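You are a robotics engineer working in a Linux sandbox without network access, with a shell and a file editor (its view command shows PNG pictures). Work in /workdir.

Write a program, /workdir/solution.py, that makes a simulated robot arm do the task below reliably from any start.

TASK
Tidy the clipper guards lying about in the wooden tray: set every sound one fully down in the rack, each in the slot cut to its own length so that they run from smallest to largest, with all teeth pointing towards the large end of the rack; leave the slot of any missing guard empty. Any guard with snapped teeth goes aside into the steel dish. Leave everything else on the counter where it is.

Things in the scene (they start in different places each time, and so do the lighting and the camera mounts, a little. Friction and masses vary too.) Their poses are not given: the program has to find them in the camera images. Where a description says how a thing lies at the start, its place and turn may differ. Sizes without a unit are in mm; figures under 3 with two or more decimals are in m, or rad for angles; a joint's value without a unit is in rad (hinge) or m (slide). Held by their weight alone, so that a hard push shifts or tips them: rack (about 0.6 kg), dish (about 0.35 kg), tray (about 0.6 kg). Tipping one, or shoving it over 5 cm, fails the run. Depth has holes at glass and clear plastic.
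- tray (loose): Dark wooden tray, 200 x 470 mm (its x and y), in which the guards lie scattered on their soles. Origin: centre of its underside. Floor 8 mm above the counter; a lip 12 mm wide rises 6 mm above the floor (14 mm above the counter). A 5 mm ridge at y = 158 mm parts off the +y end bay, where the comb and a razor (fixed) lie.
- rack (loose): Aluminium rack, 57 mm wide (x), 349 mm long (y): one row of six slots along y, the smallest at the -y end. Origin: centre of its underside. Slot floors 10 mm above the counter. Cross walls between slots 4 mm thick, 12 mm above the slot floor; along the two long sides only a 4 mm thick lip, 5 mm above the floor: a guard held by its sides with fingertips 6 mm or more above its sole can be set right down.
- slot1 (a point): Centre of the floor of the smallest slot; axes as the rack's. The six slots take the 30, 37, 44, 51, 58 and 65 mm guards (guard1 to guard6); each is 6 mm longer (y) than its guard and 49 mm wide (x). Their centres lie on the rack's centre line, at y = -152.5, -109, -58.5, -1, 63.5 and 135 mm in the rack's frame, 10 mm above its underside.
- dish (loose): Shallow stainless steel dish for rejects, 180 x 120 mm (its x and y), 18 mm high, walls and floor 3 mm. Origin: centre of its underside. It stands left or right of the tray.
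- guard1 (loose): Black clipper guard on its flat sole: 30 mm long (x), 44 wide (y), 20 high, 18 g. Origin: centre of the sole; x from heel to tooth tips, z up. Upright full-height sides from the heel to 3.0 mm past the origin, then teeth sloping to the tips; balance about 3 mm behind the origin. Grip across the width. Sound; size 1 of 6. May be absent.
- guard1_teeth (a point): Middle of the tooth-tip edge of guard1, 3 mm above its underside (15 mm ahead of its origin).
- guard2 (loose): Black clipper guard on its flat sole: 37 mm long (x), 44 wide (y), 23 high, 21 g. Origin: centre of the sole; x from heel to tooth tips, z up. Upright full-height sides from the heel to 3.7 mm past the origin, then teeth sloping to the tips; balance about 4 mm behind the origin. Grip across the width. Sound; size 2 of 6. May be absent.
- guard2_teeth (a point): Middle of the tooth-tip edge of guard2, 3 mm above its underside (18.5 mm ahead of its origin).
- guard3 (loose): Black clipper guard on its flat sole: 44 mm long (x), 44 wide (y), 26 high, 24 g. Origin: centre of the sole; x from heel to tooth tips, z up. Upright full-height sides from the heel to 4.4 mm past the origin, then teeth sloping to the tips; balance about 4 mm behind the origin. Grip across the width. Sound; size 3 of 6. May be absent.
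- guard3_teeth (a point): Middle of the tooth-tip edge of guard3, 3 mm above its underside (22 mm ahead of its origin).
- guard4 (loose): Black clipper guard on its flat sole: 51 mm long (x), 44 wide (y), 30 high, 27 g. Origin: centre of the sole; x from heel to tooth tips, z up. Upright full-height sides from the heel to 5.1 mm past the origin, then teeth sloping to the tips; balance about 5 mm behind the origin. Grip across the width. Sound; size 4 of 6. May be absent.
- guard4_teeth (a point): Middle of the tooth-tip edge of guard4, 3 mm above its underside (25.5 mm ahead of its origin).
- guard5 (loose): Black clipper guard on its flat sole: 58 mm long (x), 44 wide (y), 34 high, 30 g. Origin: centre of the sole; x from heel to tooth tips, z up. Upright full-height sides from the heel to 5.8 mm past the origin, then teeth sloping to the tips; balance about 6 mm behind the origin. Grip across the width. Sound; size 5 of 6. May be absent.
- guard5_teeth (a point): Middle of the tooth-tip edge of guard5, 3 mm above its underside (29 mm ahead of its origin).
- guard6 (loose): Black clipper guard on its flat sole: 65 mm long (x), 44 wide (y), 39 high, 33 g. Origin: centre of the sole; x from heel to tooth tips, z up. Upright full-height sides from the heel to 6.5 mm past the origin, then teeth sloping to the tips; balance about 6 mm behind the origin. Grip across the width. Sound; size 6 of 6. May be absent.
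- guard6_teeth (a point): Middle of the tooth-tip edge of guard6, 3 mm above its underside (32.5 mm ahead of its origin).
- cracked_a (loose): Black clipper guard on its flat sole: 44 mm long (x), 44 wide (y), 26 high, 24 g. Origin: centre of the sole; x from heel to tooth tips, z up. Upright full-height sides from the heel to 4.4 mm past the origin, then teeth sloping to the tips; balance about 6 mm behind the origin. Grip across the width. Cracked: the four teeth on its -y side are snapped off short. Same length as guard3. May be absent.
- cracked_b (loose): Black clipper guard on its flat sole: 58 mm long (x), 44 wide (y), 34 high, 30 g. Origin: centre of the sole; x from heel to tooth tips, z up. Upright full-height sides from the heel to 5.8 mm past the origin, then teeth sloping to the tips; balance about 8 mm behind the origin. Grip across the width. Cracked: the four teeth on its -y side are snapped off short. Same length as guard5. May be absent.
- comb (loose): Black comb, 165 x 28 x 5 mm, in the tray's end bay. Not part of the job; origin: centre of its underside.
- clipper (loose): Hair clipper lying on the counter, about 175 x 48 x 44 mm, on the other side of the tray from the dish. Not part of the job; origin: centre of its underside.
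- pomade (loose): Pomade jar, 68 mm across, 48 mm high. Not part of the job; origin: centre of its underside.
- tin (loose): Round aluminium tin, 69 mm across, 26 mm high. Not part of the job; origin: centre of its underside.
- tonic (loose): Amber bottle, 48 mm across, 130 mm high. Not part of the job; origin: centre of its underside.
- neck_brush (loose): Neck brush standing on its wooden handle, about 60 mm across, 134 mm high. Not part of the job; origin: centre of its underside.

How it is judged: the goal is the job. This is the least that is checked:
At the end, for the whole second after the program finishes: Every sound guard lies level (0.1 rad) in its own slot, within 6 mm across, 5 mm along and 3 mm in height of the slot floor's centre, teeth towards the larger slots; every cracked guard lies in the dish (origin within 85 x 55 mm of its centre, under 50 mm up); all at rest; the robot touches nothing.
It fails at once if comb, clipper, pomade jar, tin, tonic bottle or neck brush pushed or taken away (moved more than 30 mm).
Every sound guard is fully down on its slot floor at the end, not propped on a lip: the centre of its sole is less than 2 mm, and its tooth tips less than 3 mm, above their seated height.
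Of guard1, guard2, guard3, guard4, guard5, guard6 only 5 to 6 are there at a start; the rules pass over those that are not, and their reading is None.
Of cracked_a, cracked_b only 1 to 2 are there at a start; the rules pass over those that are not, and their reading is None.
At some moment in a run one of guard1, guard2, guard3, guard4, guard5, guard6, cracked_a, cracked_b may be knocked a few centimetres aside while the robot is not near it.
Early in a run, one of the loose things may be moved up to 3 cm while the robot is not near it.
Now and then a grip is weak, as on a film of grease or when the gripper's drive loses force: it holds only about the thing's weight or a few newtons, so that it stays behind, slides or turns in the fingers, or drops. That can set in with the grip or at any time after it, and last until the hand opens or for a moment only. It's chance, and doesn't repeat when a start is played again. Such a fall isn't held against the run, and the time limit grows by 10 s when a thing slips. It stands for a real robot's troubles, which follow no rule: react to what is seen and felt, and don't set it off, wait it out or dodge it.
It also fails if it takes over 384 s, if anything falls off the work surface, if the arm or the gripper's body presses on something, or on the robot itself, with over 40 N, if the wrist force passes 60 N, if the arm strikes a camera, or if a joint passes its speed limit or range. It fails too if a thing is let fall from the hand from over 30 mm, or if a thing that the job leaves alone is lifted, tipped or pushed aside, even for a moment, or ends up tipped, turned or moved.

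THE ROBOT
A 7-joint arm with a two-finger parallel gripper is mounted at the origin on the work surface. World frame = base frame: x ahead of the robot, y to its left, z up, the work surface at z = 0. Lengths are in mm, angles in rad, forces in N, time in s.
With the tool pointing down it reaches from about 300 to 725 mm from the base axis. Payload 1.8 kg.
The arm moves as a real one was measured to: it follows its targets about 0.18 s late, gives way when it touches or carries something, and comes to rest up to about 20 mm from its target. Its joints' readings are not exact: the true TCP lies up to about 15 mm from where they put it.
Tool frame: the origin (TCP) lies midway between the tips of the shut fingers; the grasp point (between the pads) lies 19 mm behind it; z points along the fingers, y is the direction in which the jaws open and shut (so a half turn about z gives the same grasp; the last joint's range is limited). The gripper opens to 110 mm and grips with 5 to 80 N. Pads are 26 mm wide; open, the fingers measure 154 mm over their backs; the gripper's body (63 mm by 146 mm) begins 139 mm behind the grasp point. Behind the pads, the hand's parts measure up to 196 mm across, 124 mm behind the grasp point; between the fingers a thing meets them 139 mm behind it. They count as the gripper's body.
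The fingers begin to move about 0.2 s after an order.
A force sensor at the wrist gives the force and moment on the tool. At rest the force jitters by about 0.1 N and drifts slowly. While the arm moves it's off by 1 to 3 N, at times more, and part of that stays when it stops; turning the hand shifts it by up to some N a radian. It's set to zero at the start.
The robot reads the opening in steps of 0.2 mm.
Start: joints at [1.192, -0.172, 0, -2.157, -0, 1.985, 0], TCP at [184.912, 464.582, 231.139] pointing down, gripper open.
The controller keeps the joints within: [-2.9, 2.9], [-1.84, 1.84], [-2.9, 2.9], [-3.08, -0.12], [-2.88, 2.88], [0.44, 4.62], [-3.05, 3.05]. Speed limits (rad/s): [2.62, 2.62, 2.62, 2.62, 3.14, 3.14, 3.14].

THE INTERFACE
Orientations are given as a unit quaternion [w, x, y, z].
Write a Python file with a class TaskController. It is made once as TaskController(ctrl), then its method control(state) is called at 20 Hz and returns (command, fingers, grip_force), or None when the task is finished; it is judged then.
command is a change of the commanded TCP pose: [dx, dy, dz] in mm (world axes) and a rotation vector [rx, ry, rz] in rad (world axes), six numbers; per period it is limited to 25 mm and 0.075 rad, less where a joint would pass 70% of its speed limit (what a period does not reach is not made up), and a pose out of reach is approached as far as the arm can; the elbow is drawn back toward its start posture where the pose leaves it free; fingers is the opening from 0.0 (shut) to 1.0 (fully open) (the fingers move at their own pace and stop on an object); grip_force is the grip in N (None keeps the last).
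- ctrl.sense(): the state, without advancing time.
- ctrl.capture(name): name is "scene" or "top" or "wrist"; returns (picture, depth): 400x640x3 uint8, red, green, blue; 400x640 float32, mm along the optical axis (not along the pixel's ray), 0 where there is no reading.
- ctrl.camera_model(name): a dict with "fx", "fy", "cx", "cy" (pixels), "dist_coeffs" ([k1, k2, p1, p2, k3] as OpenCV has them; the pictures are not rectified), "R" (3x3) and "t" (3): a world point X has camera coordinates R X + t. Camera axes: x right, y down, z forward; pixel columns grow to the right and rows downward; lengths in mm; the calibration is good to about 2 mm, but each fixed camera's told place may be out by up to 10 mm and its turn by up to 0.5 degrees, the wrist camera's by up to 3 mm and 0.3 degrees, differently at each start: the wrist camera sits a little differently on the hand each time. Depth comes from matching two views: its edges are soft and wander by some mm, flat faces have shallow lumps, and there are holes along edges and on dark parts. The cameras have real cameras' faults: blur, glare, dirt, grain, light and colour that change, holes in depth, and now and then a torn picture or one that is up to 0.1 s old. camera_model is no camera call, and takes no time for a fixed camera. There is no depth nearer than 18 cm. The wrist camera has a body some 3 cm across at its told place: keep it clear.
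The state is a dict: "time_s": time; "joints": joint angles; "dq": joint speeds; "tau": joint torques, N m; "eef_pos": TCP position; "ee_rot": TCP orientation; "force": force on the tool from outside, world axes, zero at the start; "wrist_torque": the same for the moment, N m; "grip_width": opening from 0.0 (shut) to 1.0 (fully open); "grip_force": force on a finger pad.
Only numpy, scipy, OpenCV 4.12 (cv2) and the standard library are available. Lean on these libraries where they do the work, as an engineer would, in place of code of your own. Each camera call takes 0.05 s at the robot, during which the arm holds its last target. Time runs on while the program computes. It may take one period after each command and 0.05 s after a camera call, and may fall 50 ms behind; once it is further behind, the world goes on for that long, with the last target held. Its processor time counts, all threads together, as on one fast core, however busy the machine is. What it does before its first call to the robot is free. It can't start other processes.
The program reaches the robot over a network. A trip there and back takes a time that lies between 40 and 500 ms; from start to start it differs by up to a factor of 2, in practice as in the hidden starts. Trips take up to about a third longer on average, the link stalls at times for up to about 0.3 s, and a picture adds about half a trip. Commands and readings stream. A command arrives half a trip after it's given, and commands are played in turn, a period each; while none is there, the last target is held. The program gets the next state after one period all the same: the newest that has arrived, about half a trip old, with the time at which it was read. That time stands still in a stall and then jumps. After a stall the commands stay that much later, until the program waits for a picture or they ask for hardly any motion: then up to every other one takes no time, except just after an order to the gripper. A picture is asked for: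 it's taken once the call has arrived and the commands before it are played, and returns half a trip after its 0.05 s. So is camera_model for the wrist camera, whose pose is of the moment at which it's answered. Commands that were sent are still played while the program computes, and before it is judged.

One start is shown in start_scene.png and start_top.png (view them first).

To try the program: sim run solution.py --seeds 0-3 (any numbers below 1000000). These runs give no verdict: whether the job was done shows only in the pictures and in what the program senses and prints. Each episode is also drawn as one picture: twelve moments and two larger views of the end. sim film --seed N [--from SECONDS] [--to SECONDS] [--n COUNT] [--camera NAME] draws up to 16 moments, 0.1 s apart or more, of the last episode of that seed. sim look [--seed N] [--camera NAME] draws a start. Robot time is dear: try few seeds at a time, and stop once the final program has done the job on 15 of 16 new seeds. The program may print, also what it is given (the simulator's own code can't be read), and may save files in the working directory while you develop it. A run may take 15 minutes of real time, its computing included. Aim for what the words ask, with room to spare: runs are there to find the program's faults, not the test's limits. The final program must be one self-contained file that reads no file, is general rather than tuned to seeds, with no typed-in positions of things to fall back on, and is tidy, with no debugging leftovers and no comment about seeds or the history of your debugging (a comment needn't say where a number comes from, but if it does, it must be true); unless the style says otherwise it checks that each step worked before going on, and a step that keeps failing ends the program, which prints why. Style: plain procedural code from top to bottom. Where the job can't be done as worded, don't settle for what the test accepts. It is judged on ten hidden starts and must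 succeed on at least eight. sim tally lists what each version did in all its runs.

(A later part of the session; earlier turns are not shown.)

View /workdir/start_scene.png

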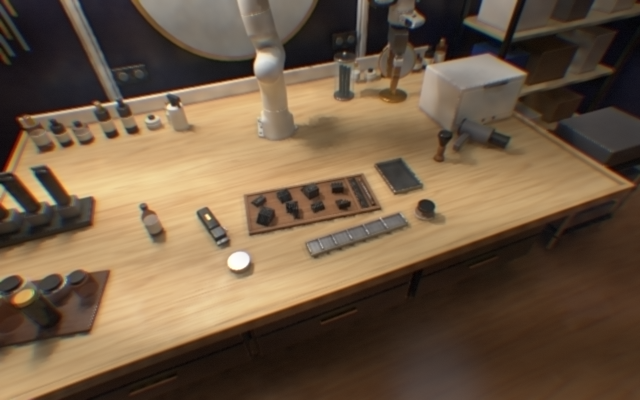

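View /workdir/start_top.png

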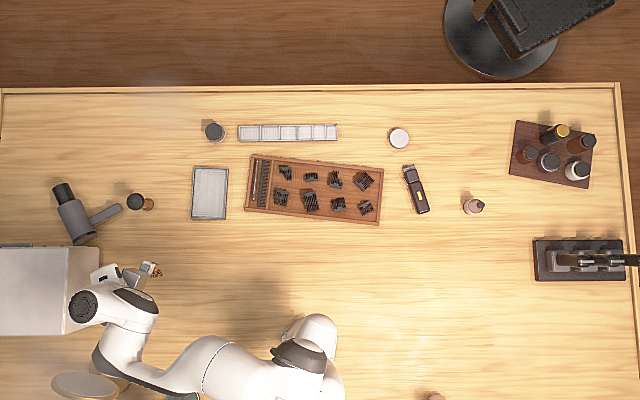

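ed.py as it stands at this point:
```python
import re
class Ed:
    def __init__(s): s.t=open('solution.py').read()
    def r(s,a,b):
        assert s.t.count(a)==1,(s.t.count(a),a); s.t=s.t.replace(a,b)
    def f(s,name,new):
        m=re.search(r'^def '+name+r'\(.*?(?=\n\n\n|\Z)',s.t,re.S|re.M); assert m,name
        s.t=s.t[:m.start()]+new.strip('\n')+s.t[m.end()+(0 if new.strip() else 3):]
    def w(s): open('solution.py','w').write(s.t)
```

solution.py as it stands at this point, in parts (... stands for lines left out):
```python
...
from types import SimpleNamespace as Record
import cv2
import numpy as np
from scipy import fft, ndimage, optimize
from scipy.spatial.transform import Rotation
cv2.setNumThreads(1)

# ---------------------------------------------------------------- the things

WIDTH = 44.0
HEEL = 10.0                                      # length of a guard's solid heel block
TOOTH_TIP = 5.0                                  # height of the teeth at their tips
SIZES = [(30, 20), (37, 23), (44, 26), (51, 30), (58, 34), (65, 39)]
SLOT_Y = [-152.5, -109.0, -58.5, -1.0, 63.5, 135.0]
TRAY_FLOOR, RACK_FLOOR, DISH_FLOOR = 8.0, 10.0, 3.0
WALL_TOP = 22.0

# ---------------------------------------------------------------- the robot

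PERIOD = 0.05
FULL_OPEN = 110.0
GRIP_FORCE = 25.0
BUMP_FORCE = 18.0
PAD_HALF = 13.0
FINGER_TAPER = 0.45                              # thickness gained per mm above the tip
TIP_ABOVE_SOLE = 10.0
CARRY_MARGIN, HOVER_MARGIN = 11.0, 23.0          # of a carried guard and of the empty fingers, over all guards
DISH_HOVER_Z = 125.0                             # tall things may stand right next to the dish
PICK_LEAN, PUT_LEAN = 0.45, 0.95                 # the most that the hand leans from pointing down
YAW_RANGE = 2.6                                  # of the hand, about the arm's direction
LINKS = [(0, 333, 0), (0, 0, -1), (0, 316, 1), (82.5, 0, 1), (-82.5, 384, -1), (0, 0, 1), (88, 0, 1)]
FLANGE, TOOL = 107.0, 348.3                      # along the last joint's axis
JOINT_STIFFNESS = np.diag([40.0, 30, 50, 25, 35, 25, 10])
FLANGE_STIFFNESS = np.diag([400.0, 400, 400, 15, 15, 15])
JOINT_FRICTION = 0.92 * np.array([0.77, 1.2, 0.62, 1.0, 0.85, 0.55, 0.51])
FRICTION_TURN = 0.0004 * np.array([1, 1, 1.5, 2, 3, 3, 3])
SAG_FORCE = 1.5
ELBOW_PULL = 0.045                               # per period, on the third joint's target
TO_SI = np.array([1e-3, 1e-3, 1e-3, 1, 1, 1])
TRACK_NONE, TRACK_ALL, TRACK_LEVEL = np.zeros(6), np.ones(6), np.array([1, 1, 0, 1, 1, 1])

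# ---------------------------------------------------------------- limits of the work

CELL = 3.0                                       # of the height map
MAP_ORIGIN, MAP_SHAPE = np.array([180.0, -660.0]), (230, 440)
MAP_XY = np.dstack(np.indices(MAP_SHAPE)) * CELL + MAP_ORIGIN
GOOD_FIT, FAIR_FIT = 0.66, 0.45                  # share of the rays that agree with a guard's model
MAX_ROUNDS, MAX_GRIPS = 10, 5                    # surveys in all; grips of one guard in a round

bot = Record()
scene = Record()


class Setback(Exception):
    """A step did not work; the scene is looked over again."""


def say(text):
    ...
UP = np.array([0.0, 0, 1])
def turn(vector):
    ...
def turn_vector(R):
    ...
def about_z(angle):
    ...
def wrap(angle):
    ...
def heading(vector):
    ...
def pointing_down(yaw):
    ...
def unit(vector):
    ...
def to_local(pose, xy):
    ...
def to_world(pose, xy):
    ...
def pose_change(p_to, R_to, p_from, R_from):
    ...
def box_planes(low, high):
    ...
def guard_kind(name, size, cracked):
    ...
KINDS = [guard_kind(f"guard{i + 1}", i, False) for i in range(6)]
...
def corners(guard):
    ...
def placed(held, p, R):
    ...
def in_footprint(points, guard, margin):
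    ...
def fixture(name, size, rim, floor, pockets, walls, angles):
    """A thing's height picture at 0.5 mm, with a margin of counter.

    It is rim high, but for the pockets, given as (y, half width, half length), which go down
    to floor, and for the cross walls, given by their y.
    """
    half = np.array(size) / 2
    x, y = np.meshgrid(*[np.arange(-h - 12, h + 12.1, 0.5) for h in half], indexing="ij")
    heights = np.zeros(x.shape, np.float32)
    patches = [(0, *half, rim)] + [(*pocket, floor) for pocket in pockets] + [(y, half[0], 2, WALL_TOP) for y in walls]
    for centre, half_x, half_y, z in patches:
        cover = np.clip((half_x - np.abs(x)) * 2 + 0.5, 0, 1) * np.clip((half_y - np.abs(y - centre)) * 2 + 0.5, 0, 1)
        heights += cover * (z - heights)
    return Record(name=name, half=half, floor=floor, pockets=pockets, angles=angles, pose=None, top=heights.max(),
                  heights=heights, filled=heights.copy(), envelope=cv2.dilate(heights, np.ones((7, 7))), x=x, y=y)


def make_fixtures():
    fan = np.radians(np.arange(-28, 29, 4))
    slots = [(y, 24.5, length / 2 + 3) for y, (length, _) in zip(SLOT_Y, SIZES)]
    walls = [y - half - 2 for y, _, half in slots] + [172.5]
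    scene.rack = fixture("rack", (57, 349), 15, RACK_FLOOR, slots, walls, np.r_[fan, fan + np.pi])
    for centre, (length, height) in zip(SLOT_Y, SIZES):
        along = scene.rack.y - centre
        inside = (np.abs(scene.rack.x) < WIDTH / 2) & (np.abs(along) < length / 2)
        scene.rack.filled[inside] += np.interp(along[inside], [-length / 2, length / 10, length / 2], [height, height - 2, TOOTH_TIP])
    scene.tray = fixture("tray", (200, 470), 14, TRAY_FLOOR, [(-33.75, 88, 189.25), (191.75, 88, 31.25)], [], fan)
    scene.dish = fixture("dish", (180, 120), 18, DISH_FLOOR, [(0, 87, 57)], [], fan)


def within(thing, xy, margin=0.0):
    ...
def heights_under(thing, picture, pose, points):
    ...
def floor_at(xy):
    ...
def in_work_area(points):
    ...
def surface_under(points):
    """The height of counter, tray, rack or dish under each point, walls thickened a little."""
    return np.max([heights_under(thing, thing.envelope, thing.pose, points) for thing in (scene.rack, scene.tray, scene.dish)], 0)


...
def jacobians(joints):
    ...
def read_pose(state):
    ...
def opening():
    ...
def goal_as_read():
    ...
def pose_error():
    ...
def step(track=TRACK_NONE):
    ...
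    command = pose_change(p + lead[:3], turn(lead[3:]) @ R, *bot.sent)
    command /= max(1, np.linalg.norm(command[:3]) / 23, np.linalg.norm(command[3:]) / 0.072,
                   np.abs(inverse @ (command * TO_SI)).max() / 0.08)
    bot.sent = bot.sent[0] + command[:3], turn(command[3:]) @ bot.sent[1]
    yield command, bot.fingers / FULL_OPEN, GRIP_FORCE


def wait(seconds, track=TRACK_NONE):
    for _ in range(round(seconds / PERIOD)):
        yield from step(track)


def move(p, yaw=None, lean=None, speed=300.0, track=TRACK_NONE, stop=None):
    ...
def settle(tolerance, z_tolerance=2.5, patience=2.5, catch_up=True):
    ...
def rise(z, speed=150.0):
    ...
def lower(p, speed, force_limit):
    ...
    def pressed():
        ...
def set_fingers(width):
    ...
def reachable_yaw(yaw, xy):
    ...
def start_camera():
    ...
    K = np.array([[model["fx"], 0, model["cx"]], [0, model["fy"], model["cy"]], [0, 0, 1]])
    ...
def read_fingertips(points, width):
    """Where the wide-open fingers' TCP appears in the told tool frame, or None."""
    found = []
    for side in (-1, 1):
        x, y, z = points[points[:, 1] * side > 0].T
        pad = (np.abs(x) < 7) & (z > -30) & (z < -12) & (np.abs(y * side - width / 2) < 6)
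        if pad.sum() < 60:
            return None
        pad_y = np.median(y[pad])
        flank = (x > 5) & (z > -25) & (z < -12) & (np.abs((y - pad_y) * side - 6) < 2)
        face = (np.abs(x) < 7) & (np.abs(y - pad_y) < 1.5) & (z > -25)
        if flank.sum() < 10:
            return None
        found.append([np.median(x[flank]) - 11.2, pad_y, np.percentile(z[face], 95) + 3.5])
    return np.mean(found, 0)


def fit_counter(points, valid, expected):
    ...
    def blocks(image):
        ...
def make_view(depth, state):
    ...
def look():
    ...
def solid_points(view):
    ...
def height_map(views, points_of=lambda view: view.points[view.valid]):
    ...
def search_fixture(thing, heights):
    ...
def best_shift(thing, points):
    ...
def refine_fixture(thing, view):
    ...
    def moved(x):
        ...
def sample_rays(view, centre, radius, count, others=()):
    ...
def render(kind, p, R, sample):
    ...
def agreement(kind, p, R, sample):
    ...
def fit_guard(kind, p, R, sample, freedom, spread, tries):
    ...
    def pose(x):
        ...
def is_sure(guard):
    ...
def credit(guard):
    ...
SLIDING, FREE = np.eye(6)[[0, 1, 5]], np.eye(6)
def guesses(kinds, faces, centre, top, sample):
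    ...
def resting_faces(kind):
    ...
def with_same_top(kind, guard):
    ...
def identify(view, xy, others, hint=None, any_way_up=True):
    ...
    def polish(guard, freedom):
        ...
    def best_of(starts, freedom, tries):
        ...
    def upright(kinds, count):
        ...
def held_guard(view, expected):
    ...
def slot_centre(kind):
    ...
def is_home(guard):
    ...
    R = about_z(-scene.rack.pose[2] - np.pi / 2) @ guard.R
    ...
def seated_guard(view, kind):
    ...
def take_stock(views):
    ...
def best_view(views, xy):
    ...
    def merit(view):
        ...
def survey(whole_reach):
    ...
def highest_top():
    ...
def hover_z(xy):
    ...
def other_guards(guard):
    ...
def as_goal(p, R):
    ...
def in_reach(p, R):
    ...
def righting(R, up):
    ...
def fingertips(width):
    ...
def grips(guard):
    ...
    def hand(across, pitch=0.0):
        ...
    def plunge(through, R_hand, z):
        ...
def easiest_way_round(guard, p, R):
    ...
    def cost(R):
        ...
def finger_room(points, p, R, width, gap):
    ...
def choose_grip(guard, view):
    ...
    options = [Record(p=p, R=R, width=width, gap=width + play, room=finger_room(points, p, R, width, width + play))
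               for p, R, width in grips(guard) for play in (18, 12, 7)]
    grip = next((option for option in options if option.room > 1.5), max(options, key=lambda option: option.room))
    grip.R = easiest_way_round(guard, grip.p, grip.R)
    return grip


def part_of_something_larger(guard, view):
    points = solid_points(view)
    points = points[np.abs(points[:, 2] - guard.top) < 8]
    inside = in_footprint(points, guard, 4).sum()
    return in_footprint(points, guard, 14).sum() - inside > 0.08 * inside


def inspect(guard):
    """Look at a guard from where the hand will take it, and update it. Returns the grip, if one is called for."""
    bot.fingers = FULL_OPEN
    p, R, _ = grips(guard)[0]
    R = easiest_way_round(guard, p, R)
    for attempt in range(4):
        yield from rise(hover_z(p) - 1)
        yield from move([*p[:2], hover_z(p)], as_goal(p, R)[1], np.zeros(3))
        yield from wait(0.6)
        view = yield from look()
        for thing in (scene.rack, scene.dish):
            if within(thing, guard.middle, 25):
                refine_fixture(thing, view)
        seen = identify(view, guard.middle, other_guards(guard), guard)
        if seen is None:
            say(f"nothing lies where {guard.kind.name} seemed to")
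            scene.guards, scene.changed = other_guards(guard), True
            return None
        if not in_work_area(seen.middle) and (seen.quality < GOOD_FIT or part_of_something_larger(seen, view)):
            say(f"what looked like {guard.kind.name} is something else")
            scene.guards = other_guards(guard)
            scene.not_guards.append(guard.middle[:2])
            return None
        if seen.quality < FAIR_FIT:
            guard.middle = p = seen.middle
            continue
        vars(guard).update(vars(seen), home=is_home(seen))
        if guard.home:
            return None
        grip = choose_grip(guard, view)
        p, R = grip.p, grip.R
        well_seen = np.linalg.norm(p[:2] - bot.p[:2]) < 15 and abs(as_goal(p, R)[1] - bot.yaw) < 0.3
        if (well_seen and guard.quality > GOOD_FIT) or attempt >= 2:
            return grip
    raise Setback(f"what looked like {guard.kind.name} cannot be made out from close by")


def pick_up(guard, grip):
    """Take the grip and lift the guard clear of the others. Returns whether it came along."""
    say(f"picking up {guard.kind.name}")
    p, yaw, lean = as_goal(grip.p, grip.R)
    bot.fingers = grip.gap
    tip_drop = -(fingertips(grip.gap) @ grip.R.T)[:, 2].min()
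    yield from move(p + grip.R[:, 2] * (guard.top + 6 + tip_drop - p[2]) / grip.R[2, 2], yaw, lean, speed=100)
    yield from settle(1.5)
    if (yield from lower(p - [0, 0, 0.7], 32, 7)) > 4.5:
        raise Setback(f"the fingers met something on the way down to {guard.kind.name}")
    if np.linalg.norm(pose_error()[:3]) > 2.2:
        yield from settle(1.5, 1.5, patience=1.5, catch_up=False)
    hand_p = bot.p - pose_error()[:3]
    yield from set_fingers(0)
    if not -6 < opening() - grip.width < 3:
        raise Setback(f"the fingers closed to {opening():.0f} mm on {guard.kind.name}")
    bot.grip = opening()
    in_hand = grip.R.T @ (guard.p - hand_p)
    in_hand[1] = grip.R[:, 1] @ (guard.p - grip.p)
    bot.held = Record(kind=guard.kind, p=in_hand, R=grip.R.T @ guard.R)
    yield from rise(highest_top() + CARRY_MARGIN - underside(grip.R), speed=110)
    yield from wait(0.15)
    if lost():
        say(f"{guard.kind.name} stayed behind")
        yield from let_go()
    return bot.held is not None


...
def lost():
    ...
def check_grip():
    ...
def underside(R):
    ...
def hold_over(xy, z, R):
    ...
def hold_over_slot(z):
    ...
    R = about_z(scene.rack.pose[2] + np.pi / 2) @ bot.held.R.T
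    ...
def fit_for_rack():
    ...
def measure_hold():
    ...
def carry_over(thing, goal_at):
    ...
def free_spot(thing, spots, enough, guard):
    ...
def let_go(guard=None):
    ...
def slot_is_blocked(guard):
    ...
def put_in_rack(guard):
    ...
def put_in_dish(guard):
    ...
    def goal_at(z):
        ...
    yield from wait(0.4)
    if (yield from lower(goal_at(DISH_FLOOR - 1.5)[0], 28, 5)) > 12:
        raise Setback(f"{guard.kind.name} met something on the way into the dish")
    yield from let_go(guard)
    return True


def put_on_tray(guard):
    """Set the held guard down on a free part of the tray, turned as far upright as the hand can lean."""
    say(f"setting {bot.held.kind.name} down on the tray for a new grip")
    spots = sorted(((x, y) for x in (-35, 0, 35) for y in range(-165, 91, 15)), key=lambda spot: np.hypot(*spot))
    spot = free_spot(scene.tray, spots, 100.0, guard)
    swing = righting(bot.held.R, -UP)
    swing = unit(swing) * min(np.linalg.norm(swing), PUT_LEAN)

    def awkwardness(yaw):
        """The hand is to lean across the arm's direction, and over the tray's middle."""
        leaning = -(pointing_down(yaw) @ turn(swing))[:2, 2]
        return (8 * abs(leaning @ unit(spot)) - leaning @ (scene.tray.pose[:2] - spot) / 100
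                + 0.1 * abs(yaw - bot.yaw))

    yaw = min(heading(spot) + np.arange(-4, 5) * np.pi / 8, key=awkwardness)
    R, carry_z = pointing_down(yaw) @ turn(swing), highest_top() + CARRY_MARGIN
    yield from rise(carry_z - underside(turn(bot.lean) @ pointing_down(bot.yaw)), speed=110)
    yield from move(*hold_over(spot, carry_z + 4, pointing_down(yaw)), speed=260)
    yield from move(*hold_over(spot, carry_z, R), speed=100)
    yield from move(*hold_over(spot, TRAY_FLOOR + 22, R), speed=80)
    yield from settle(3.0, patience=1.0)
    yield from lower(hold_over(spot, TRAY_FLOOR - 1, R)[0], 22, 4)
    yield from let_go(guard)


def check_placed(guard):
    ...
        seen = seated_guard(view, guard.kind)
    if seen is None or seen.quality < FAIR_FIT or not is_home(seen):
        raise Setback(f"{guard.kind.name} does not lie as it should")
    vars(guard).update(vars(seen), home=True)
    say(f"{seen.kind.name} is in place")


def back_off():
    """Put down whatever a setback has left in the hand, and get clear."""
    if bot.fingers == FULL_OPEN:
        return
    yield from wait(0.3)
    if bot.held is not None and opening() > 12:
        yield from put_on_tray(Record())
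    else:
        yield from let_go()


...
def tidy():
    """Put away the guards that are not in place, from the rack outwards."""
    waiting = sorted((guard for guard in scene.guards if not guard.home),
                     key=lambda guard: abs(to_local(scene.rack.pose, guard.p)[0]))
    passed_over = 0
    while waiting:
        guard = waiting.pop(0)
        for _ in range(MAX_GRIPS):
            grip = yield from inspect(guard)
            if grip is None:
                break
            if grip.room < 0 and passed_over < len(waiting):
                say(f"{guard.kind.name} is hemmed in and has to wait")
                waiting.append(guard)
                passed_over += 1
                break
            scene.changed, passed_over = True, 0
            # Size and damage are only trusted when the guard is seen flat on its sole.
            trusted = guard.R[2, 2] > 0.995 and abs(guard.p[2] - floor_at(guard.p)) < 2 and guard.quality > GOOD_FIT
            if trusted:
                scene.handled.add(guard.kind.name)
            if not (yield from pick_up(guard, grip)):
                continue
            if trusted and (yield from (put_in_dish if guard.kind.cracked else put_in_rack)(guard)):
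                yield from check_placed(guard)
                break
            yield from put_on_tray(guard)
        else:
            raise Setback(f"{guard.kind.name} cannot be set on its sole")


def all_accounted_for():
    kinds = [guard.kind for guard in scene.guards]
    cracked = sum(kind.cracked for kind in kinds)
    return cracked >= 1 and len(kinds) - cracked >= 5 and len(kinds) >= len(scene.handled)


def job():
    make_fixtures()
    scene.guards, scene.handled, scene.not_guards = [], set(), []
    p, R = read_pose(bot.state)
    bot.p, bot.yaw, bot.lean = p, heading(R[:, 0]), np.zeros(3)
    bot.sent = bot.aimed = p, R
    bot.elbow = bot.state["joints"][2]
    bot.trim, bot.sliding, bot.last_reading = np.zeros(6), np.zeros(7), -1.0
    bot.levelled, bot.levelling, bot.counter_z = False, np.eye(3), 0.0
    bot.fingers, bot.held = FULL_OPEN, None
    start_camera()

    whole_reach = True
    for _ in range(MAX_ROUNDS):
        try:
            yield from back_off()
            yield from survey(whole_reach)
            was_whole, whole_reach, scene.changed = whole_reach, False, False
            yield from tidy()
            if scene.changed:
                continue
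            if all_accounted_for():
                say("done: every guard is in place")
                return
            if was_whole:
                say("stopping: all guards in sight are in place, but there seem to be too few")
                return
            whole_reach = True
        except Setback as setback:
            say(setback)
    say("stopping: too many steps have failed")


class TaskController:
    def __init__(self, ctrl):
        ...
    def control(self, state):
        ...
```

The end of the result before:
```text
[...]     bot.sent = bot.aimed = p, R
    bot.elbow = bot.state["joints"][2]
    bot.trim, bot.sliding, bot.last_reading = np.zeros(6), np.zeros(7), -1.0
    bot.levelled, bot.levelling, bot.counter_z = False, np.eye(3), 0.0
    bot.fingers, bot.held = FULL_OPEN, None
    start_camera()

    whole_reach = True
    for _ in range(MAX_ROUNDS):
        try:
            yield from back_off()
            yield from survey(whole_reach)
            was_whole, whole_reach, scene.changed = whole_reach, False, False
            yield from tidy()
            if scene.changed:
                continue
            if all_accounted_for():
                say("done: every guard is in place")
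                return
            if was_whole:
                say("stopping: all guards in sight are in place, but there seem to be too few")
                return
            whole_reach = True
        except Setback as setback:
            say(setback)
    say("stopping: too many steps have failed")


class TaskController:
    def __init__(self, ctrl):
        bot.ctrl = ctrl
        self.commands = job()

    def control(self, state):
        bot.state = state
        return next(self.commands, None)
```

```bash
cd /workdir; python3 - <<'E'
from ed import Ed
e=Ed()
e.r("""    yield from wait(0.15)
    if lost():
        say(f"{guard.kind.name} stayed behind")
        yield from let_go()
""","""    yield from wait(bot.lag - 0.35)
    if lost():
        say(f"{guard.kind.name} slipped as it was lifted")
        yield from back_off(guard)
""")
e.r('''def back_off():
    """Put down whatever a setback has left in the hand, and get clear."""''','''def back_off(guard=None):
    """Put down whatever a failed step has left in the hand, and get clear."""''')
e.r("put_on_tray(Record())","put_on_tray(guard)")
e.r("            scene.guards, scene.changed = other_guards(guard), True\n","            scene.guards = other_guards(guard)\n")
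e.r("""            yield from back_off()
            yield from survey(whole_reach)
            was_whole, whole_reach, scene.changed = whole_reach, False, False
            yield from tidy()
            if scene.changed:
                continue""","""            yield from back_off()
            if bot.state["time_s"] > LAST_SURVEY_TIME:
                say("stopping: no time is left for another survey")
                return
            yield from survey(whole_reach)
            was_whole, whole_reach = whole_reach, False
            if (yield from tidy()):
                continue""")
e.r("from the rack outwards.\"\"\"","from the rack outwards. Returns whether any was gripped.\"\"\"")
e.r("    passed_over = 0\n    while","    gripped, passed_over = False, 0\n    while")
e.r("scene.changed, passed_over = True, 0","gripped, passed_over = True, 0")
e.r("""cannot be set on its sole")
""","""cannot be set on its sole")
    return gripped
""")
e.r("""grips of one guard in a round
""","""grips of one guard in a round
LAST_SURVEY_TIME = 362.0                         # s; a later survey would overrun the time allowed
""")
e.r("or attempt >= 2:","or attempt >= (1 if grip.room < 0 else 2):")
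e.r("def wait(seconds, track=TRACK_NONE):","def wait(seconds):")
e.r("""    for _ in range(round(seconds / PERIOD)):
        yield from step(track)""","""    for _ in range(round(seconds / PERIOD)):
        yield from step()""")
e.r("(58, 34), (65, 39)]","(58, 34), (65, 39)]    # length, height")
e.r("""CARRY_MARGIN, HOVER_MARGIN = 11.0, 23.0          # of a carried guard and of the empty fingers, over all guards
""","""CARRY_MARGIN, HOVER_MARGIN = 11.0, 23.0          # of a carried guard and of the empty fingers over all guards
""")
e.r("LINKS = [","\n# The arm's links as (offset, length, twist in quarter turns), and a model of how it follows its target.\nLINKS = [")
e.r("[40.0, 30, 50, 25, 35, 25, 10])\n","[40.0, 30, 50, 25, 35, 25, 10])                      # N m / rad\n")
e.r("400, 15, 15, 15])\n","400, 15, 15, 15])                      # N / m, N m / rad\n")
e.r("0.55, 0.51])\n","0.55, 0.51])     # N m, kept just under the real one\n")
e.r("2, 3, 3, 3])\n","2, 3, 3, 3])                     # motion over which the lead reverses\n")
e.r("SAG_FORCE = 1.5\n","SAG_FORCE = 1.5                                  # weight that the controller does not make up for\n")
e.r("""bot = Record()
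scene = Record()""","""bot = Record()                                   # the robot's state, goal, calibration and what it holds
scene = Record()                                 # tray, rack, dish and guards as last seen""")
e.r("""        scene.rack.filled[inside] += np.interp(along[inside], [-length / 2, length / 10, length / 2], [height, height - 2, TOOTH_TIP])
""","""        scene.rack.filled[inside] += np.interp(along[inside] / length, [-0.5, 0.1, 0.5], [height, height - 2, TOOTH_TIP])
""")
e.r("""    return np.max([heights_under(thing, thing.envelope, thing.pose, points) for thing in (scene.rack, scene.tray, scene.dish)], 0)""","""    things = scene.rack, scene.tray, scene.dish
    return np.max([heights_under(thing, thing.envelope, thing.pose, points) for thing in things], 0)""")
e.r("""    to floor, and for the cross walls, given by their y.
""","""    to floor, and for the cross walls, given by their y. The picture "filled" is to show it with
    its guards in place, "envelope" has its walls thickened.
""")
e.r("""        found.append([np.median(x[flank]) - 11.2""","""        # Blurred edges make the pads' flanks and tips read a little short.
        found.append([np.median(x[flank]) - 11.2""")
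e.r('''def part_of_something_larger(guard, view):
''','''def part_of_something_larger(guard, view):
    """Whether the top of a supposed guard goes on past its outline, as that of a tin or a jar would."""
''')
e.r('''def job():
''','''def job():
    """Survey and tidy by turns, until a survey shows nothing left to do."""
''')
e.w()
E
awk 'length>125{print FILENAME": "FNR": "length}' solution.py; sed -n '475,850p' solution.py
```

```text
            bot.p, bot.lean = p - [0, 0, bot.counter_z], turn_vector(R @ pointing_down(bot.yaw).T)
            return view
        yield from wait(0.2)
    raise Setback("the counter cannot be made out in the wrist camera's pictures")


# ================================================================ finding tray, rack and dish

def solid_points(view):
    """The points on the things' faces, without those that the camera smears across their edges."""
    return view.eye + view.rays[view.solid] * view.bridged[view.solid][:, None]


def height_map(views, points_of=lambda view: view.points[view.valid]):
    """Heights on a grid (NaN where unseen), each cell from the view most nearly above it."""
    heights, nearest = np.full(MAP_SHAPE, np.nan, np.float32), np.full(MAP_SHAPE, np.inf)
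    for view in views:
        points = points_of(view)
        points = points[points[:, 2] < view.p[2] - 45]
        cells = np.rint((points[:, :2] - MAP_ORIGIN) / CELL).astype(int)
        inside = ((cells >= 0) & (cells < MAP_SHAPE)).all(1)
        index = np.ravel_multi_index(cells[inside].T, MAP_SHAPE)
        count = np.bincount(index, minlength=heights.size).reshape(MAP_SHAPE)
        total = np.bincount(index, points[inside, 2], heights.size).reshape(MAP_SHAPE)
        distance = np.linalg.norm(MAP_XY - view.eye[:2], axis=2)
        better = (count >= 2) & (distance < nearest)
        heights[better], nearest[better] = total[better] / count[better], distance[better]
    return heights


def search_fixture(thing, heights):
    """The pose at which the thing best matches the height map; near its last pose, if it has one."""
    broad = ndimage.binary_opening(heights > TRAY_FLOOR + 7.5, np.ones((4, 4)))
    known = (~np.isnan(heights) & ~ndimage.binary_dilation(broad)).astype(np.float32)
    h = cv2.GaussianBlur(np.clip(np.nan_to_num(heights), -10, 24) * known, (0, 0), 0.8)
    h = h / np.maximum(cv2.GaussianBlur(known, (0, 0), 0.8), 1e-3) * known
    model = cv2.GaussianBlur(thing.heights, (0, 0), 6)
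    allowed, angles, coverage = np.linalg.norm(MAP_XY, axis=2) < 790, thing.angles, 0.6
    if thing.pose is not None:
        allowed = np.linalg.norm(MAP_XY - thing.pose[:2], axis=2) < 50
        angles, coverage = thing.pose[2] + np.radians(np.arange(-9, 10, 3)), 0.25
    padded = (320, 540)
    known_f, h_f, hh_f = fft.rfft2(np.array([known, h, h * h]), padded)
    best = (np.inf, None)
    for angle in angles:
        reach = np.ceil(np.abs(about_z(angle)[:2, :2]) @ (thing.half + 12) / CELL).astype(int)
        grid = (np.dstack(np.indices(2 * reach + 1)) - reach) * CELL
        template = heights_under(thing, model, [0, 0, angle], grid).astype(np.float32)
        mask = (np.abs(to_local([0, 0, angle], grid)) < thing.half + 12).all(2).astype(np.float32)
        mask_f, t_f, tt_f = fft.rfft2(np.array([mask, template, template ** 2])[:, ::-1, ::-1], padded)
        sums = fft.irfft2(np.array([known_f * mask_f, hh_f * mask_f - 2 * h_f * t_f, known_f * tt_f]), padded)
        area, cross, energy = sums[:, reach[0]:reach[0] + MAP_SHAPE[0], reach[1]:reach[1] + MAP_SHAPE[1]]
        misfit = np.where(allowed & (area > coverage * mask.sum()), 1 + cross / np.maximum(energy, 1), np.inf)
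        cell = np.unravel_index(misfit.argmin(), MAP_SHAPE)
        if misfit[cell] < best[0]:
            best = (misfit[cell], np.r_[MAP_XY[cell], angle])
    if best[0] > 0.6:
        raise Setback(f"the {thing.name} was not found")
    return best[1]


def best_shift(thing, points):
    """The shift, of up to a few cm, that best lays the thing under the points, with or without guards in it."""
    points = points[::len(points) // 1500 + 1]
    shifts = (np.dstack(np.indices((29, 29))).reshape(-1, 2) - 14) * 2.5
    index = np.rint((to_local(thing.pose, points) + thing.half + 12) * 2).astype(int) - (shifts * 2).astype(int)[:, None]
    row, column = [np.clip(index[..., i], 0, thing.heights.shape[i] - 1) for i in (0, 1)]
    errors = [np.abs(cv2.GaussianBlur(picture, (0, 0), 2.2)[row, column] - points[:, 2].astype(np.float32))
              for picture in (thing.heights, thing.filled)]
    cost = np.minimum(np.minimum(*errors), 7).mean(1) * (1 + np.linalg.norm(shifts, axis=1) / 400)
    return about_z(thing.pose[2])[:2, :2] @ shifts[cost.argmin()]


def refine_fixture(thing, view):
    """Fit the thing's pose to one view. Returns False, and keeps the old pose, if it does not fit."""
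    around = view.points[::2, ::2][view.valid[::2, ::2]]
    around = around[within(thing, around, 40) & (np.abs(around[:, 2] - 23) < 29)].astype(float)
    if bot.held is not None:
        held = placed(bot.held, view.p, view.R)
        around = around[~in_footprint(around, held, 4) | (around[:, 2] < corners(held)[:, 2].min() - 3)]
    if within(thing, around).sum() < 300:
        return False
    start = thing.pose + np.r_[best_shift(thing, around), 0]
    around = around[(np.abs(to_local(start, around)) < thing.half + 10).all(1)]
    if (around[:, 2] < thing.top).sum() < 200:
        return False
    pivot = around[:, :2].mean(0)

    def moved(x):
        return np.r_[pivot + x[:2] + about_z(x[2] / 100)[:2, :2] @ (start[:2] - pivot), start[2] + x[2] / 100]

    x = np.zeros(3)
    for blur, scale in ((4.5, 2.5), (2.2, 1.5)):
        local, keep = to_local(moved(x), around), around[:, 2] < thing.top + 2
        for centre, half_x, half_y in thing.pockets:
            inside = (np.abs(local - [0, centre]) < [half_x - 1, half_y - 1]).all(1)
            if (inside & (around[:, 2] > thing.top + 2)).sum() > 15:
                keep &= ~inside
        points = around[keep][::keep.sum() // 4000 + 1]
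        model = cv2.GaussianBlur(thing.heights, (0, 0), blur)
        x = optimize.least_squares(lambda x: np.r_[heights_under(thing, model, moved(x), points) - points[:, 2], 0.3 * x],
                                   x, loss="cauchy", f_scale=scale, max_nfev=12, xtol=1e-3, ftol=1e-4).x
    expected = heights_under(thing, model, moved(x), points)
    wall_errors = (points[:, 2] - expected)[expected > thing.top - 4]
    if len(wall_errors) < 15 or np.mean(np.abs(wall_errors) > 6) > 0.35:
        return False
    thing.pose = moved(x)
    return True


# ================================================================ finding guards

def sample_rays(view, centre, radius, count, others=()):
    """Up to count of the view's rays that pass near centre, and whether they end on something unexplained."""
    towards = centre - view.eye
    distance = np.linalg.norm(towards)
    along = cv2.transform(view.rays, towards[None] / distance)
    index = np.flatnonzero(view.bridged_valid & (along > bot.ray_lengths * np.cos(np.arcsin(radius / distance))))
    index = np.random.default_rng(0).permutation(index)[:count]
    rays, depth = view.rays.reshape(-1, 3)[index], view.bridged.ravel()[index]
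    points = view.eye + rays * depth[:, None]
    raised = np.clip((points[:, 2] - surface_under(points) - 2) / 3, 0, 1).astype(np.float32)
    for other in others:
        raised[in_footprint(points, other, 2) & (points[:, 2] < corners(other)[:, 2].max() + 3)] = 0
    return Record(eye=view.eye, rays=np.ascontiguousarray(rays.T), depth=depth, points=points, raised=raised,
                  solid=view.solid.ravel()[index], tolerance=np.float32(distance / 62))


def render(kind, p, R, sample):
    """The depth at which each ray meets the guard; infinite for a miss."""
    eye, rays = (R.T @ (sample.eye - p)).astype(np.float32), R.T.astype(np.float32) @ sample.rays
    depth = np.float32(np.inf)
    for planes in kind.parts:
        rate = planes[:, :3] @ rays
        t = (planes[:, 3] - planes[:, :3] @ eye)[:, None] / (rate + np.float32(1e-12))
        facing = rate < 0
        enter, leave = np.where(facing, t, -np.inf).max(0), np.where(facing, np.inf, t).min(0)
        depth = np.minimum(depth, np.where(enter < leave, enter, np.inf))
    return depth


def agreement(kind, p, R, sample):
    """Rays that end on the guard count for it, rays that pass through it count against it."""
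    depth = render(kind, p, R, sample)
    hit = depth < np.inf
    beyond = (sample.depth[hit] - depth[hit]) / sample.tolerance
    return float((sample.raised[hit] * np.maximum(1 - beyond ** 2, 0) - np.clip(beyond - 1, 0, 1)).sum()), hit.sum()


def fit_guard(kind, p, R, sample, freedom, spread, tries):
    """Improve a guard's pose along the rows of freedom (shift, turn about the guard's middle)."""
    middle = p + R @ kind.middle

    def pose(x):
        change = x @ freedom
        R_new = turn(change[3:] / 25) @ R
        return middle + change[:3] - R_new @ kind.middle, R_new

    simplex = np.vstack([np.zeros(len(freedom)), spread * np.eye(len(freedom))])
    x = optimize.minimize(lambda x: -agreement(kind, *pose(x), sample)[0], simplex[0], method="Nelder-Mead",
                          options=dict(initial_simplex=simplex, maxfev=tries, xatol=spread / 12, fatol=np.inf)).x
    p, R = pose(x)
    score, hits = agreement(kind, p, R, sample)
    return Record(kind=kind, p=p, R=R, score=score, quality=score / max(hits, 30), middle=p + R @ kind.middle,
                  top=(p + kind.corners @ R.T)[:, 2].max())


def is_sure(guard):
    """Whether a fit is beyond doubt; the ragged stubs of a cracked guard are modelled only roughly."""
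    return guard.quality > (0.71 if guard.kind.cracked else 0.78)


def credit(guard):
    """A fit's score, marked down if the guard would be sunk into what it lies on, or would float."""
    points = corners(guard)
    sunk = any(point[2] < floor_at(point) - 3.5 for point in points if point[2] < RACK_FLOOR)
    on_edges = (points[:, None] + np.linspace(0, 1, 8)[:, None, None, None] * (points - points[:, None])).reshape(-1, 3)
    floating = (on_edges[:, 2] - surface_under(on_edges)).min() > 4
    return guard.score * (0.6 if sunk or floating else 1)


SLIDING, FREE = np.eye(6)[[0, 1, 5]], np.eye(6)


def guesses(kinds, faces, centre, top, sample):
    """Poses of these kinds, lying on these faces, that reach up to top; the likeliest first."""
    floor, found = floor_at(centre), []
    for kind in kinds:
        for face in faces(kind):
            heights = kind.corners @ face[2]
            if not -3 < top - np.ptp(heights) - floor < 40:
                continue
            for yaw in np.arange(16) * np.pi / 8:
                R = about_z(yaw) @ face
                p = np.r_[centre[:2] - R[:2] @ kind.middle, top - heights.max()]
                found.append((agreement(kind, p, R, sample)[0], kind, p, R))
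    return [guess[1:] for guess in sorted(found, key=lambda guess: -guess[0])]


def resting_faces(kind):
    pitches = [0, 0.35, -0.35, -np.pi / 2, np.pi, np.pi - kind.slope]
    return [turn([0, pitch, 0]) for pitch in pitches] + [turn([roll, 0, 0]) for roll in (0.3, -0.3, np.pi / 2, -np.pi / 2)]


def with_same_top(kind, guard):
    """The place at which a guard of another kind, turned alike, has the same middle and top."""
    return np.r_[guard.middle[:2] - guard.R[:2] @ kind.middle, guard.top - (kind.corners @ guard.R[2]).max()]


def identify(view, xy, others, hint=None, any_way_up=True):
    """The kind and pose that best fit what lies at or near xy, apart from the other guards; None if nothing does.

    Guards on their soles are tried first, beginning with the pose of hint.
    """
    centre = np.r_[xy[:2], 25.0]
    wide = sample_rays(view, centre, 100, 9000, others)
    high = wide.points[wide.solid & (wide.raised == 1)]
    high = high[(high[:, 2] > floor_at(xy) + 12) & (high[:, 2] < view.p[2] - 8)]
    high = high[in_work_area(high) | (np.linalg.norm(high[:, :2] - centre[:2], axis=1) < 35)]
    if len(high) < 25:
        return None
    centre[:2] = high[np.argsort(np.linalg.norm(high[:, :2] - centre[:2], axis=1))[20], :2]
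    for radius in (25, 25, 27, 29):
        near = high[np.linalg.norm(high[:, :2] - centre[:2], axis=1) < radius]
        centre[:2] = near[:, :2].mean(0)
    top, floor = np.percentile(near[:, 2], 95) - 0.4, floor_at(centre)
    rough, fine = sample_rays(view, centre, 54, 900, others), sample_rays(view, centre, 54, 4500, others)

    def polish(guard, freedom):
        return fit_guard(guard.kind, guard.p, guard.R, fine, freedom, 1.5, 35 * len(freedom))

    def best_of(starts, freedom, tries):
        fits = sorted((fit_guard(*start, rough, freedom, 4, tries) for start in starts), key=credit)
        return max((polish(fit, freedom) for fit in fits[-3:]), key=credit)

    def upright(kinds, count):
        return [start for kind in kinds
                for start in guesses([kind], lambda kind: [np.eye(3)], centre, floor + kind.height, rough)[:count]]

    misses = np.array([abs(top - floor - kind.height) for kind in KINDS])
    likely = [kind for kind, miss in zip(KINDS, misses) if miss < misses.min() + 2.5]
    starts = upright(likely, 4)
    if hint is not None:
        R = about_z(heading(hint.R[:, 1]) - np.pi / 2)
        starts += [(kind, np.r_[hint.middle[:2] - R[:2] @ kind.middle, floor], R) for kind in KINDS]
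    guard = best_of(starts, SLIDING, 45)
    if not any_way_up:
        guard.top = max(guard.top, top)
        return guard
    if not is_sure(guard):
        guard = max(guard, best_of(upright(KINDS, 3), SLIDING, 45), key=credit)
    starts = [] if is_sure(guard) else guesses(KINDS, resting_faces, centre, top, rough)[:14]
    if starts:
        tumbled = best_of(starts, FREE, 130)
        tumbled = max((fit_guard(kind, with_same_top(kind, tumbled), tumbled.R, fine, FREE, 2, 180)
                       for kind in KINDS if abs(kind.size - tumbled.kind.size) <= 1), key=credit)
        if credit(tumbled) > 1.1 * credit(guard):
            return tumbled
    return polish(guard, FREE) if within(scene.rack, guard.p, 25) else guard


def held_guard(view, expected):
    """The held guard in the tool frame, or None. The pads leave it free only to slide and pitch."""
    kind, p, R = expected.kind, view.p + view.R @ expected.p, view.R @ expected.R
    sample = sample_rays(view, p + R @ kind.middle, 55, 4500)
    freedom = np.array([np.r_[view.R[:, 0], 0, 0, 0], np.r_[view.R[:, 2], 0, 0, 0], np.r_[0, 0, 0, view.R[:, 1]]])
    guard = fit_guard(kind, p, R, sample, freedom, 2, 90)
    if guard.quality < GOOD_FIT:
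        for pitch in np.linspace(-1.6, 1.6, 9):
            for slide in (0, 9):
                swing = turn(pitch * view.R[:, 1])
                pivot = view.p - 5 * view.R[:, 2]
                start = pivot + swing @ (p + slide * view.R[:, 2] - pivot)
                other = fit_guard(kind, start, swing @ R, sample, freedom, 4, 60)
                guard = other if other.score > guard.score else guard
        guard = fit_guard(kind, guard.p, guard.R, sample, freedom, 1.5, 90)
    if np.linalg.norm(turn_vector(guard.R @ R.T)) < 2.5 / kind.length:
        # So small a pitch is within the noise, and does no harm.
        guard = fit_guard(kind, guard.middle - R @ kind.middle, R, sample, freedom[:2], 1, 40)
    if guard.quality < FAIR_FIT or guard.score < 80:
        return None
    return Record(kind=kind, p=view.R.T @ (guard.p - view.p), R=view.R.T @ guard.R, quality=guard.quality)


def slot_centre(kind):
    return np.r_[to_world(scene.rack.pose, [0, SLOT_Y[kind.size]]), RACK_FLOOR]


def is_home(guard):
    """Whether a cracked guard lies in the dish, or a sound one is seated in its slot."""
    if guard.kind.cracked:
        return bool(within(scene.dish, guard.p, -12)) and corners(guard)[:, 2].min() < DISH_FLOOR + 6
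    R = about_z(-scene.rack.pose[2] - np.pi / 2) @ guard.R
    offset = np.abs(about_z(-scene.rack.pose[2]) @ (guard.p - slot_centre(guard.kind)))
    return bool((offset < [4.5, 4.5, 2.0]).all() and R[0, 0] > 0.97 and abs(R[2, 0]) < 0.11 and abs(R[2, 1]) < 0.06)


def seated_guard(view, kind):
    """The guard of this kind if the view shows it seated in its slot, or else None."""
    p, R = slot_centre(kind), about_z(scene.rack.pose[2] + np.pi / 2)
    sample = sample_rays(view, p + R @ kind.middle, kind.length / 2 + 20, 3500)
    guard = fit_guard(kind, p, R, sample, SLIDING, 2, 60)
    if guard.quality < FAIR_FIT or guard.score < 150:
        return None
    guard = fit_guard(kind, guard.p, guard.R, sample, FREE, 1.5, 250)
    guard.home = True
    return guard if guard.quality > GOOD_FIT and is_home(guard) else None


def take_stock(views):
    """A first guess at every guard in the views, each marked with whether it is surely in place."""
    guards = []
    for kind in KINDS[:6]:
        view = best_view(views, slot_centre(kind))
        refine_fixture(scene.rack, view)
        guards += filter(None, [seated_guard(view, kind)])

    work_area = in_work_area(MAP_XY)
    outline = cv2.convexHull(cv2.findNonZero(work_area.astype(np.uint8)))
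    nearby = ndimage.binary_dilation(cv2.fillConvexPoly(np.zeros(MAP_SHAPE, np.uint8), outline, 1), iterations=15)
    heights = height_map(views, solid_points)
    end_bay = within(scene.tray, MAP_XY) & ~work_area
    raised = heights > np.maximum(surface_under(MAP_XY), 4) + np.where(end_bay, 18, 7.5)
    for guard in guards:
        raised &= ~in_footprint(MAP_XY, guard, 7) | (heights > guard.top + 8)
    raised = ndimage.binary_fill_holes(ndimage.binary_closing(raised, np.ones((3, 3))))
    labels, count = ndimage.label(ndimage.binary_opening(raised, np.ones((4, 4))))
    for label in range(1, count + 1):
        blob = labels == label
        if work_area[blob].mean() < 0.3:
            # Out here, only what has a guard's size is worth a closer look.
            centre, size, _ = cv2.minAreaRect(MAP_XY[blob].astype(np.float32))
            if (nearby[blob].mean() < 0.5 or min(size) > WIDTH + 3 or max(size) > 75 or np.nanmax(heights[blob]) > 68
                    or any(np.linalg.norm(centre - xy) < 40 for xy in scene.not_guards)):
                continue
        least = 20
        while blob.sum() >= least:
            least = 45
            xy = MAP_XY[np.unravel_index(ndimage.distance_transform_edt(blob).argmax(), MAP_SHAPE)]
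            guard = identify(best_view(views, xy), xy, guards, any_way_up=False)
            blob &= np.linalg.norm(MAP_XY - xy, axis=2) > 25
            if guard is not None:
                blob = ndimage.binary_opening(blob & ~in_footprint(MAP_XY, guard, 6), np.ones((4, 4)))
                guard.home = guard.kind.cracked and guard.quality > FAIR_FIT and is_home(guard)
                guards.append(guard)
    return guards


def best_view(views, xy):
    """The view that shows most of the ground round xy, with a preference for looking straight down."""
    def merit(view):
        points = view.points[::4, ::4][view.valid[::4, ::4]]
        count = (np.linalg.norm(points[:, :2] - xy[:2], axis=1) < 45).sum()
        return count * (1 - np.linalg.norm(view.eye[:2] - xy[:2]) / 1000)

    return max(views, key=merit)


def survey(whole_reach):
    """Look over the arm's reach, or just over tray, rack and dish, and list the guards."""
    things = scene.tray, scene.rack, scene.dish
    if not whole_reach and all(thing.pose is not None for thing in things):
        outline = np.vstack([to_world(thing.pose, thing.half * [[1, 1], [1, -1], [-1, 1], [-1, -1]]) for thing in things])
        low, high = outline.min(0), outline.max(0)
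        stops = np.linspace(high[1] - 130, low[1] + 25, int(np.ceil((high[1] - low[1] - 155) / 170)) + 1)
        x, z = (low[0] + high[0]) / 2, 190.0
    else:
        stops, x, z = np.linspace(400, -440, 5), 520.0, 310.0
    if abs(stops[-1] - bot.p[1]) < abs(stops[0] - bot.p[1]):
        stops = stops[::-1]
    bot.fingers = FULL_OPEN
    yield from rise(160)
    views = []
    for y in stops:
        yield from move([min(x, np.sqrt(690 ** 2 - y ** 2)), y, z], np.pi / 2, np.zeros(3), speed=380)
        yield from wait(0.5)
```

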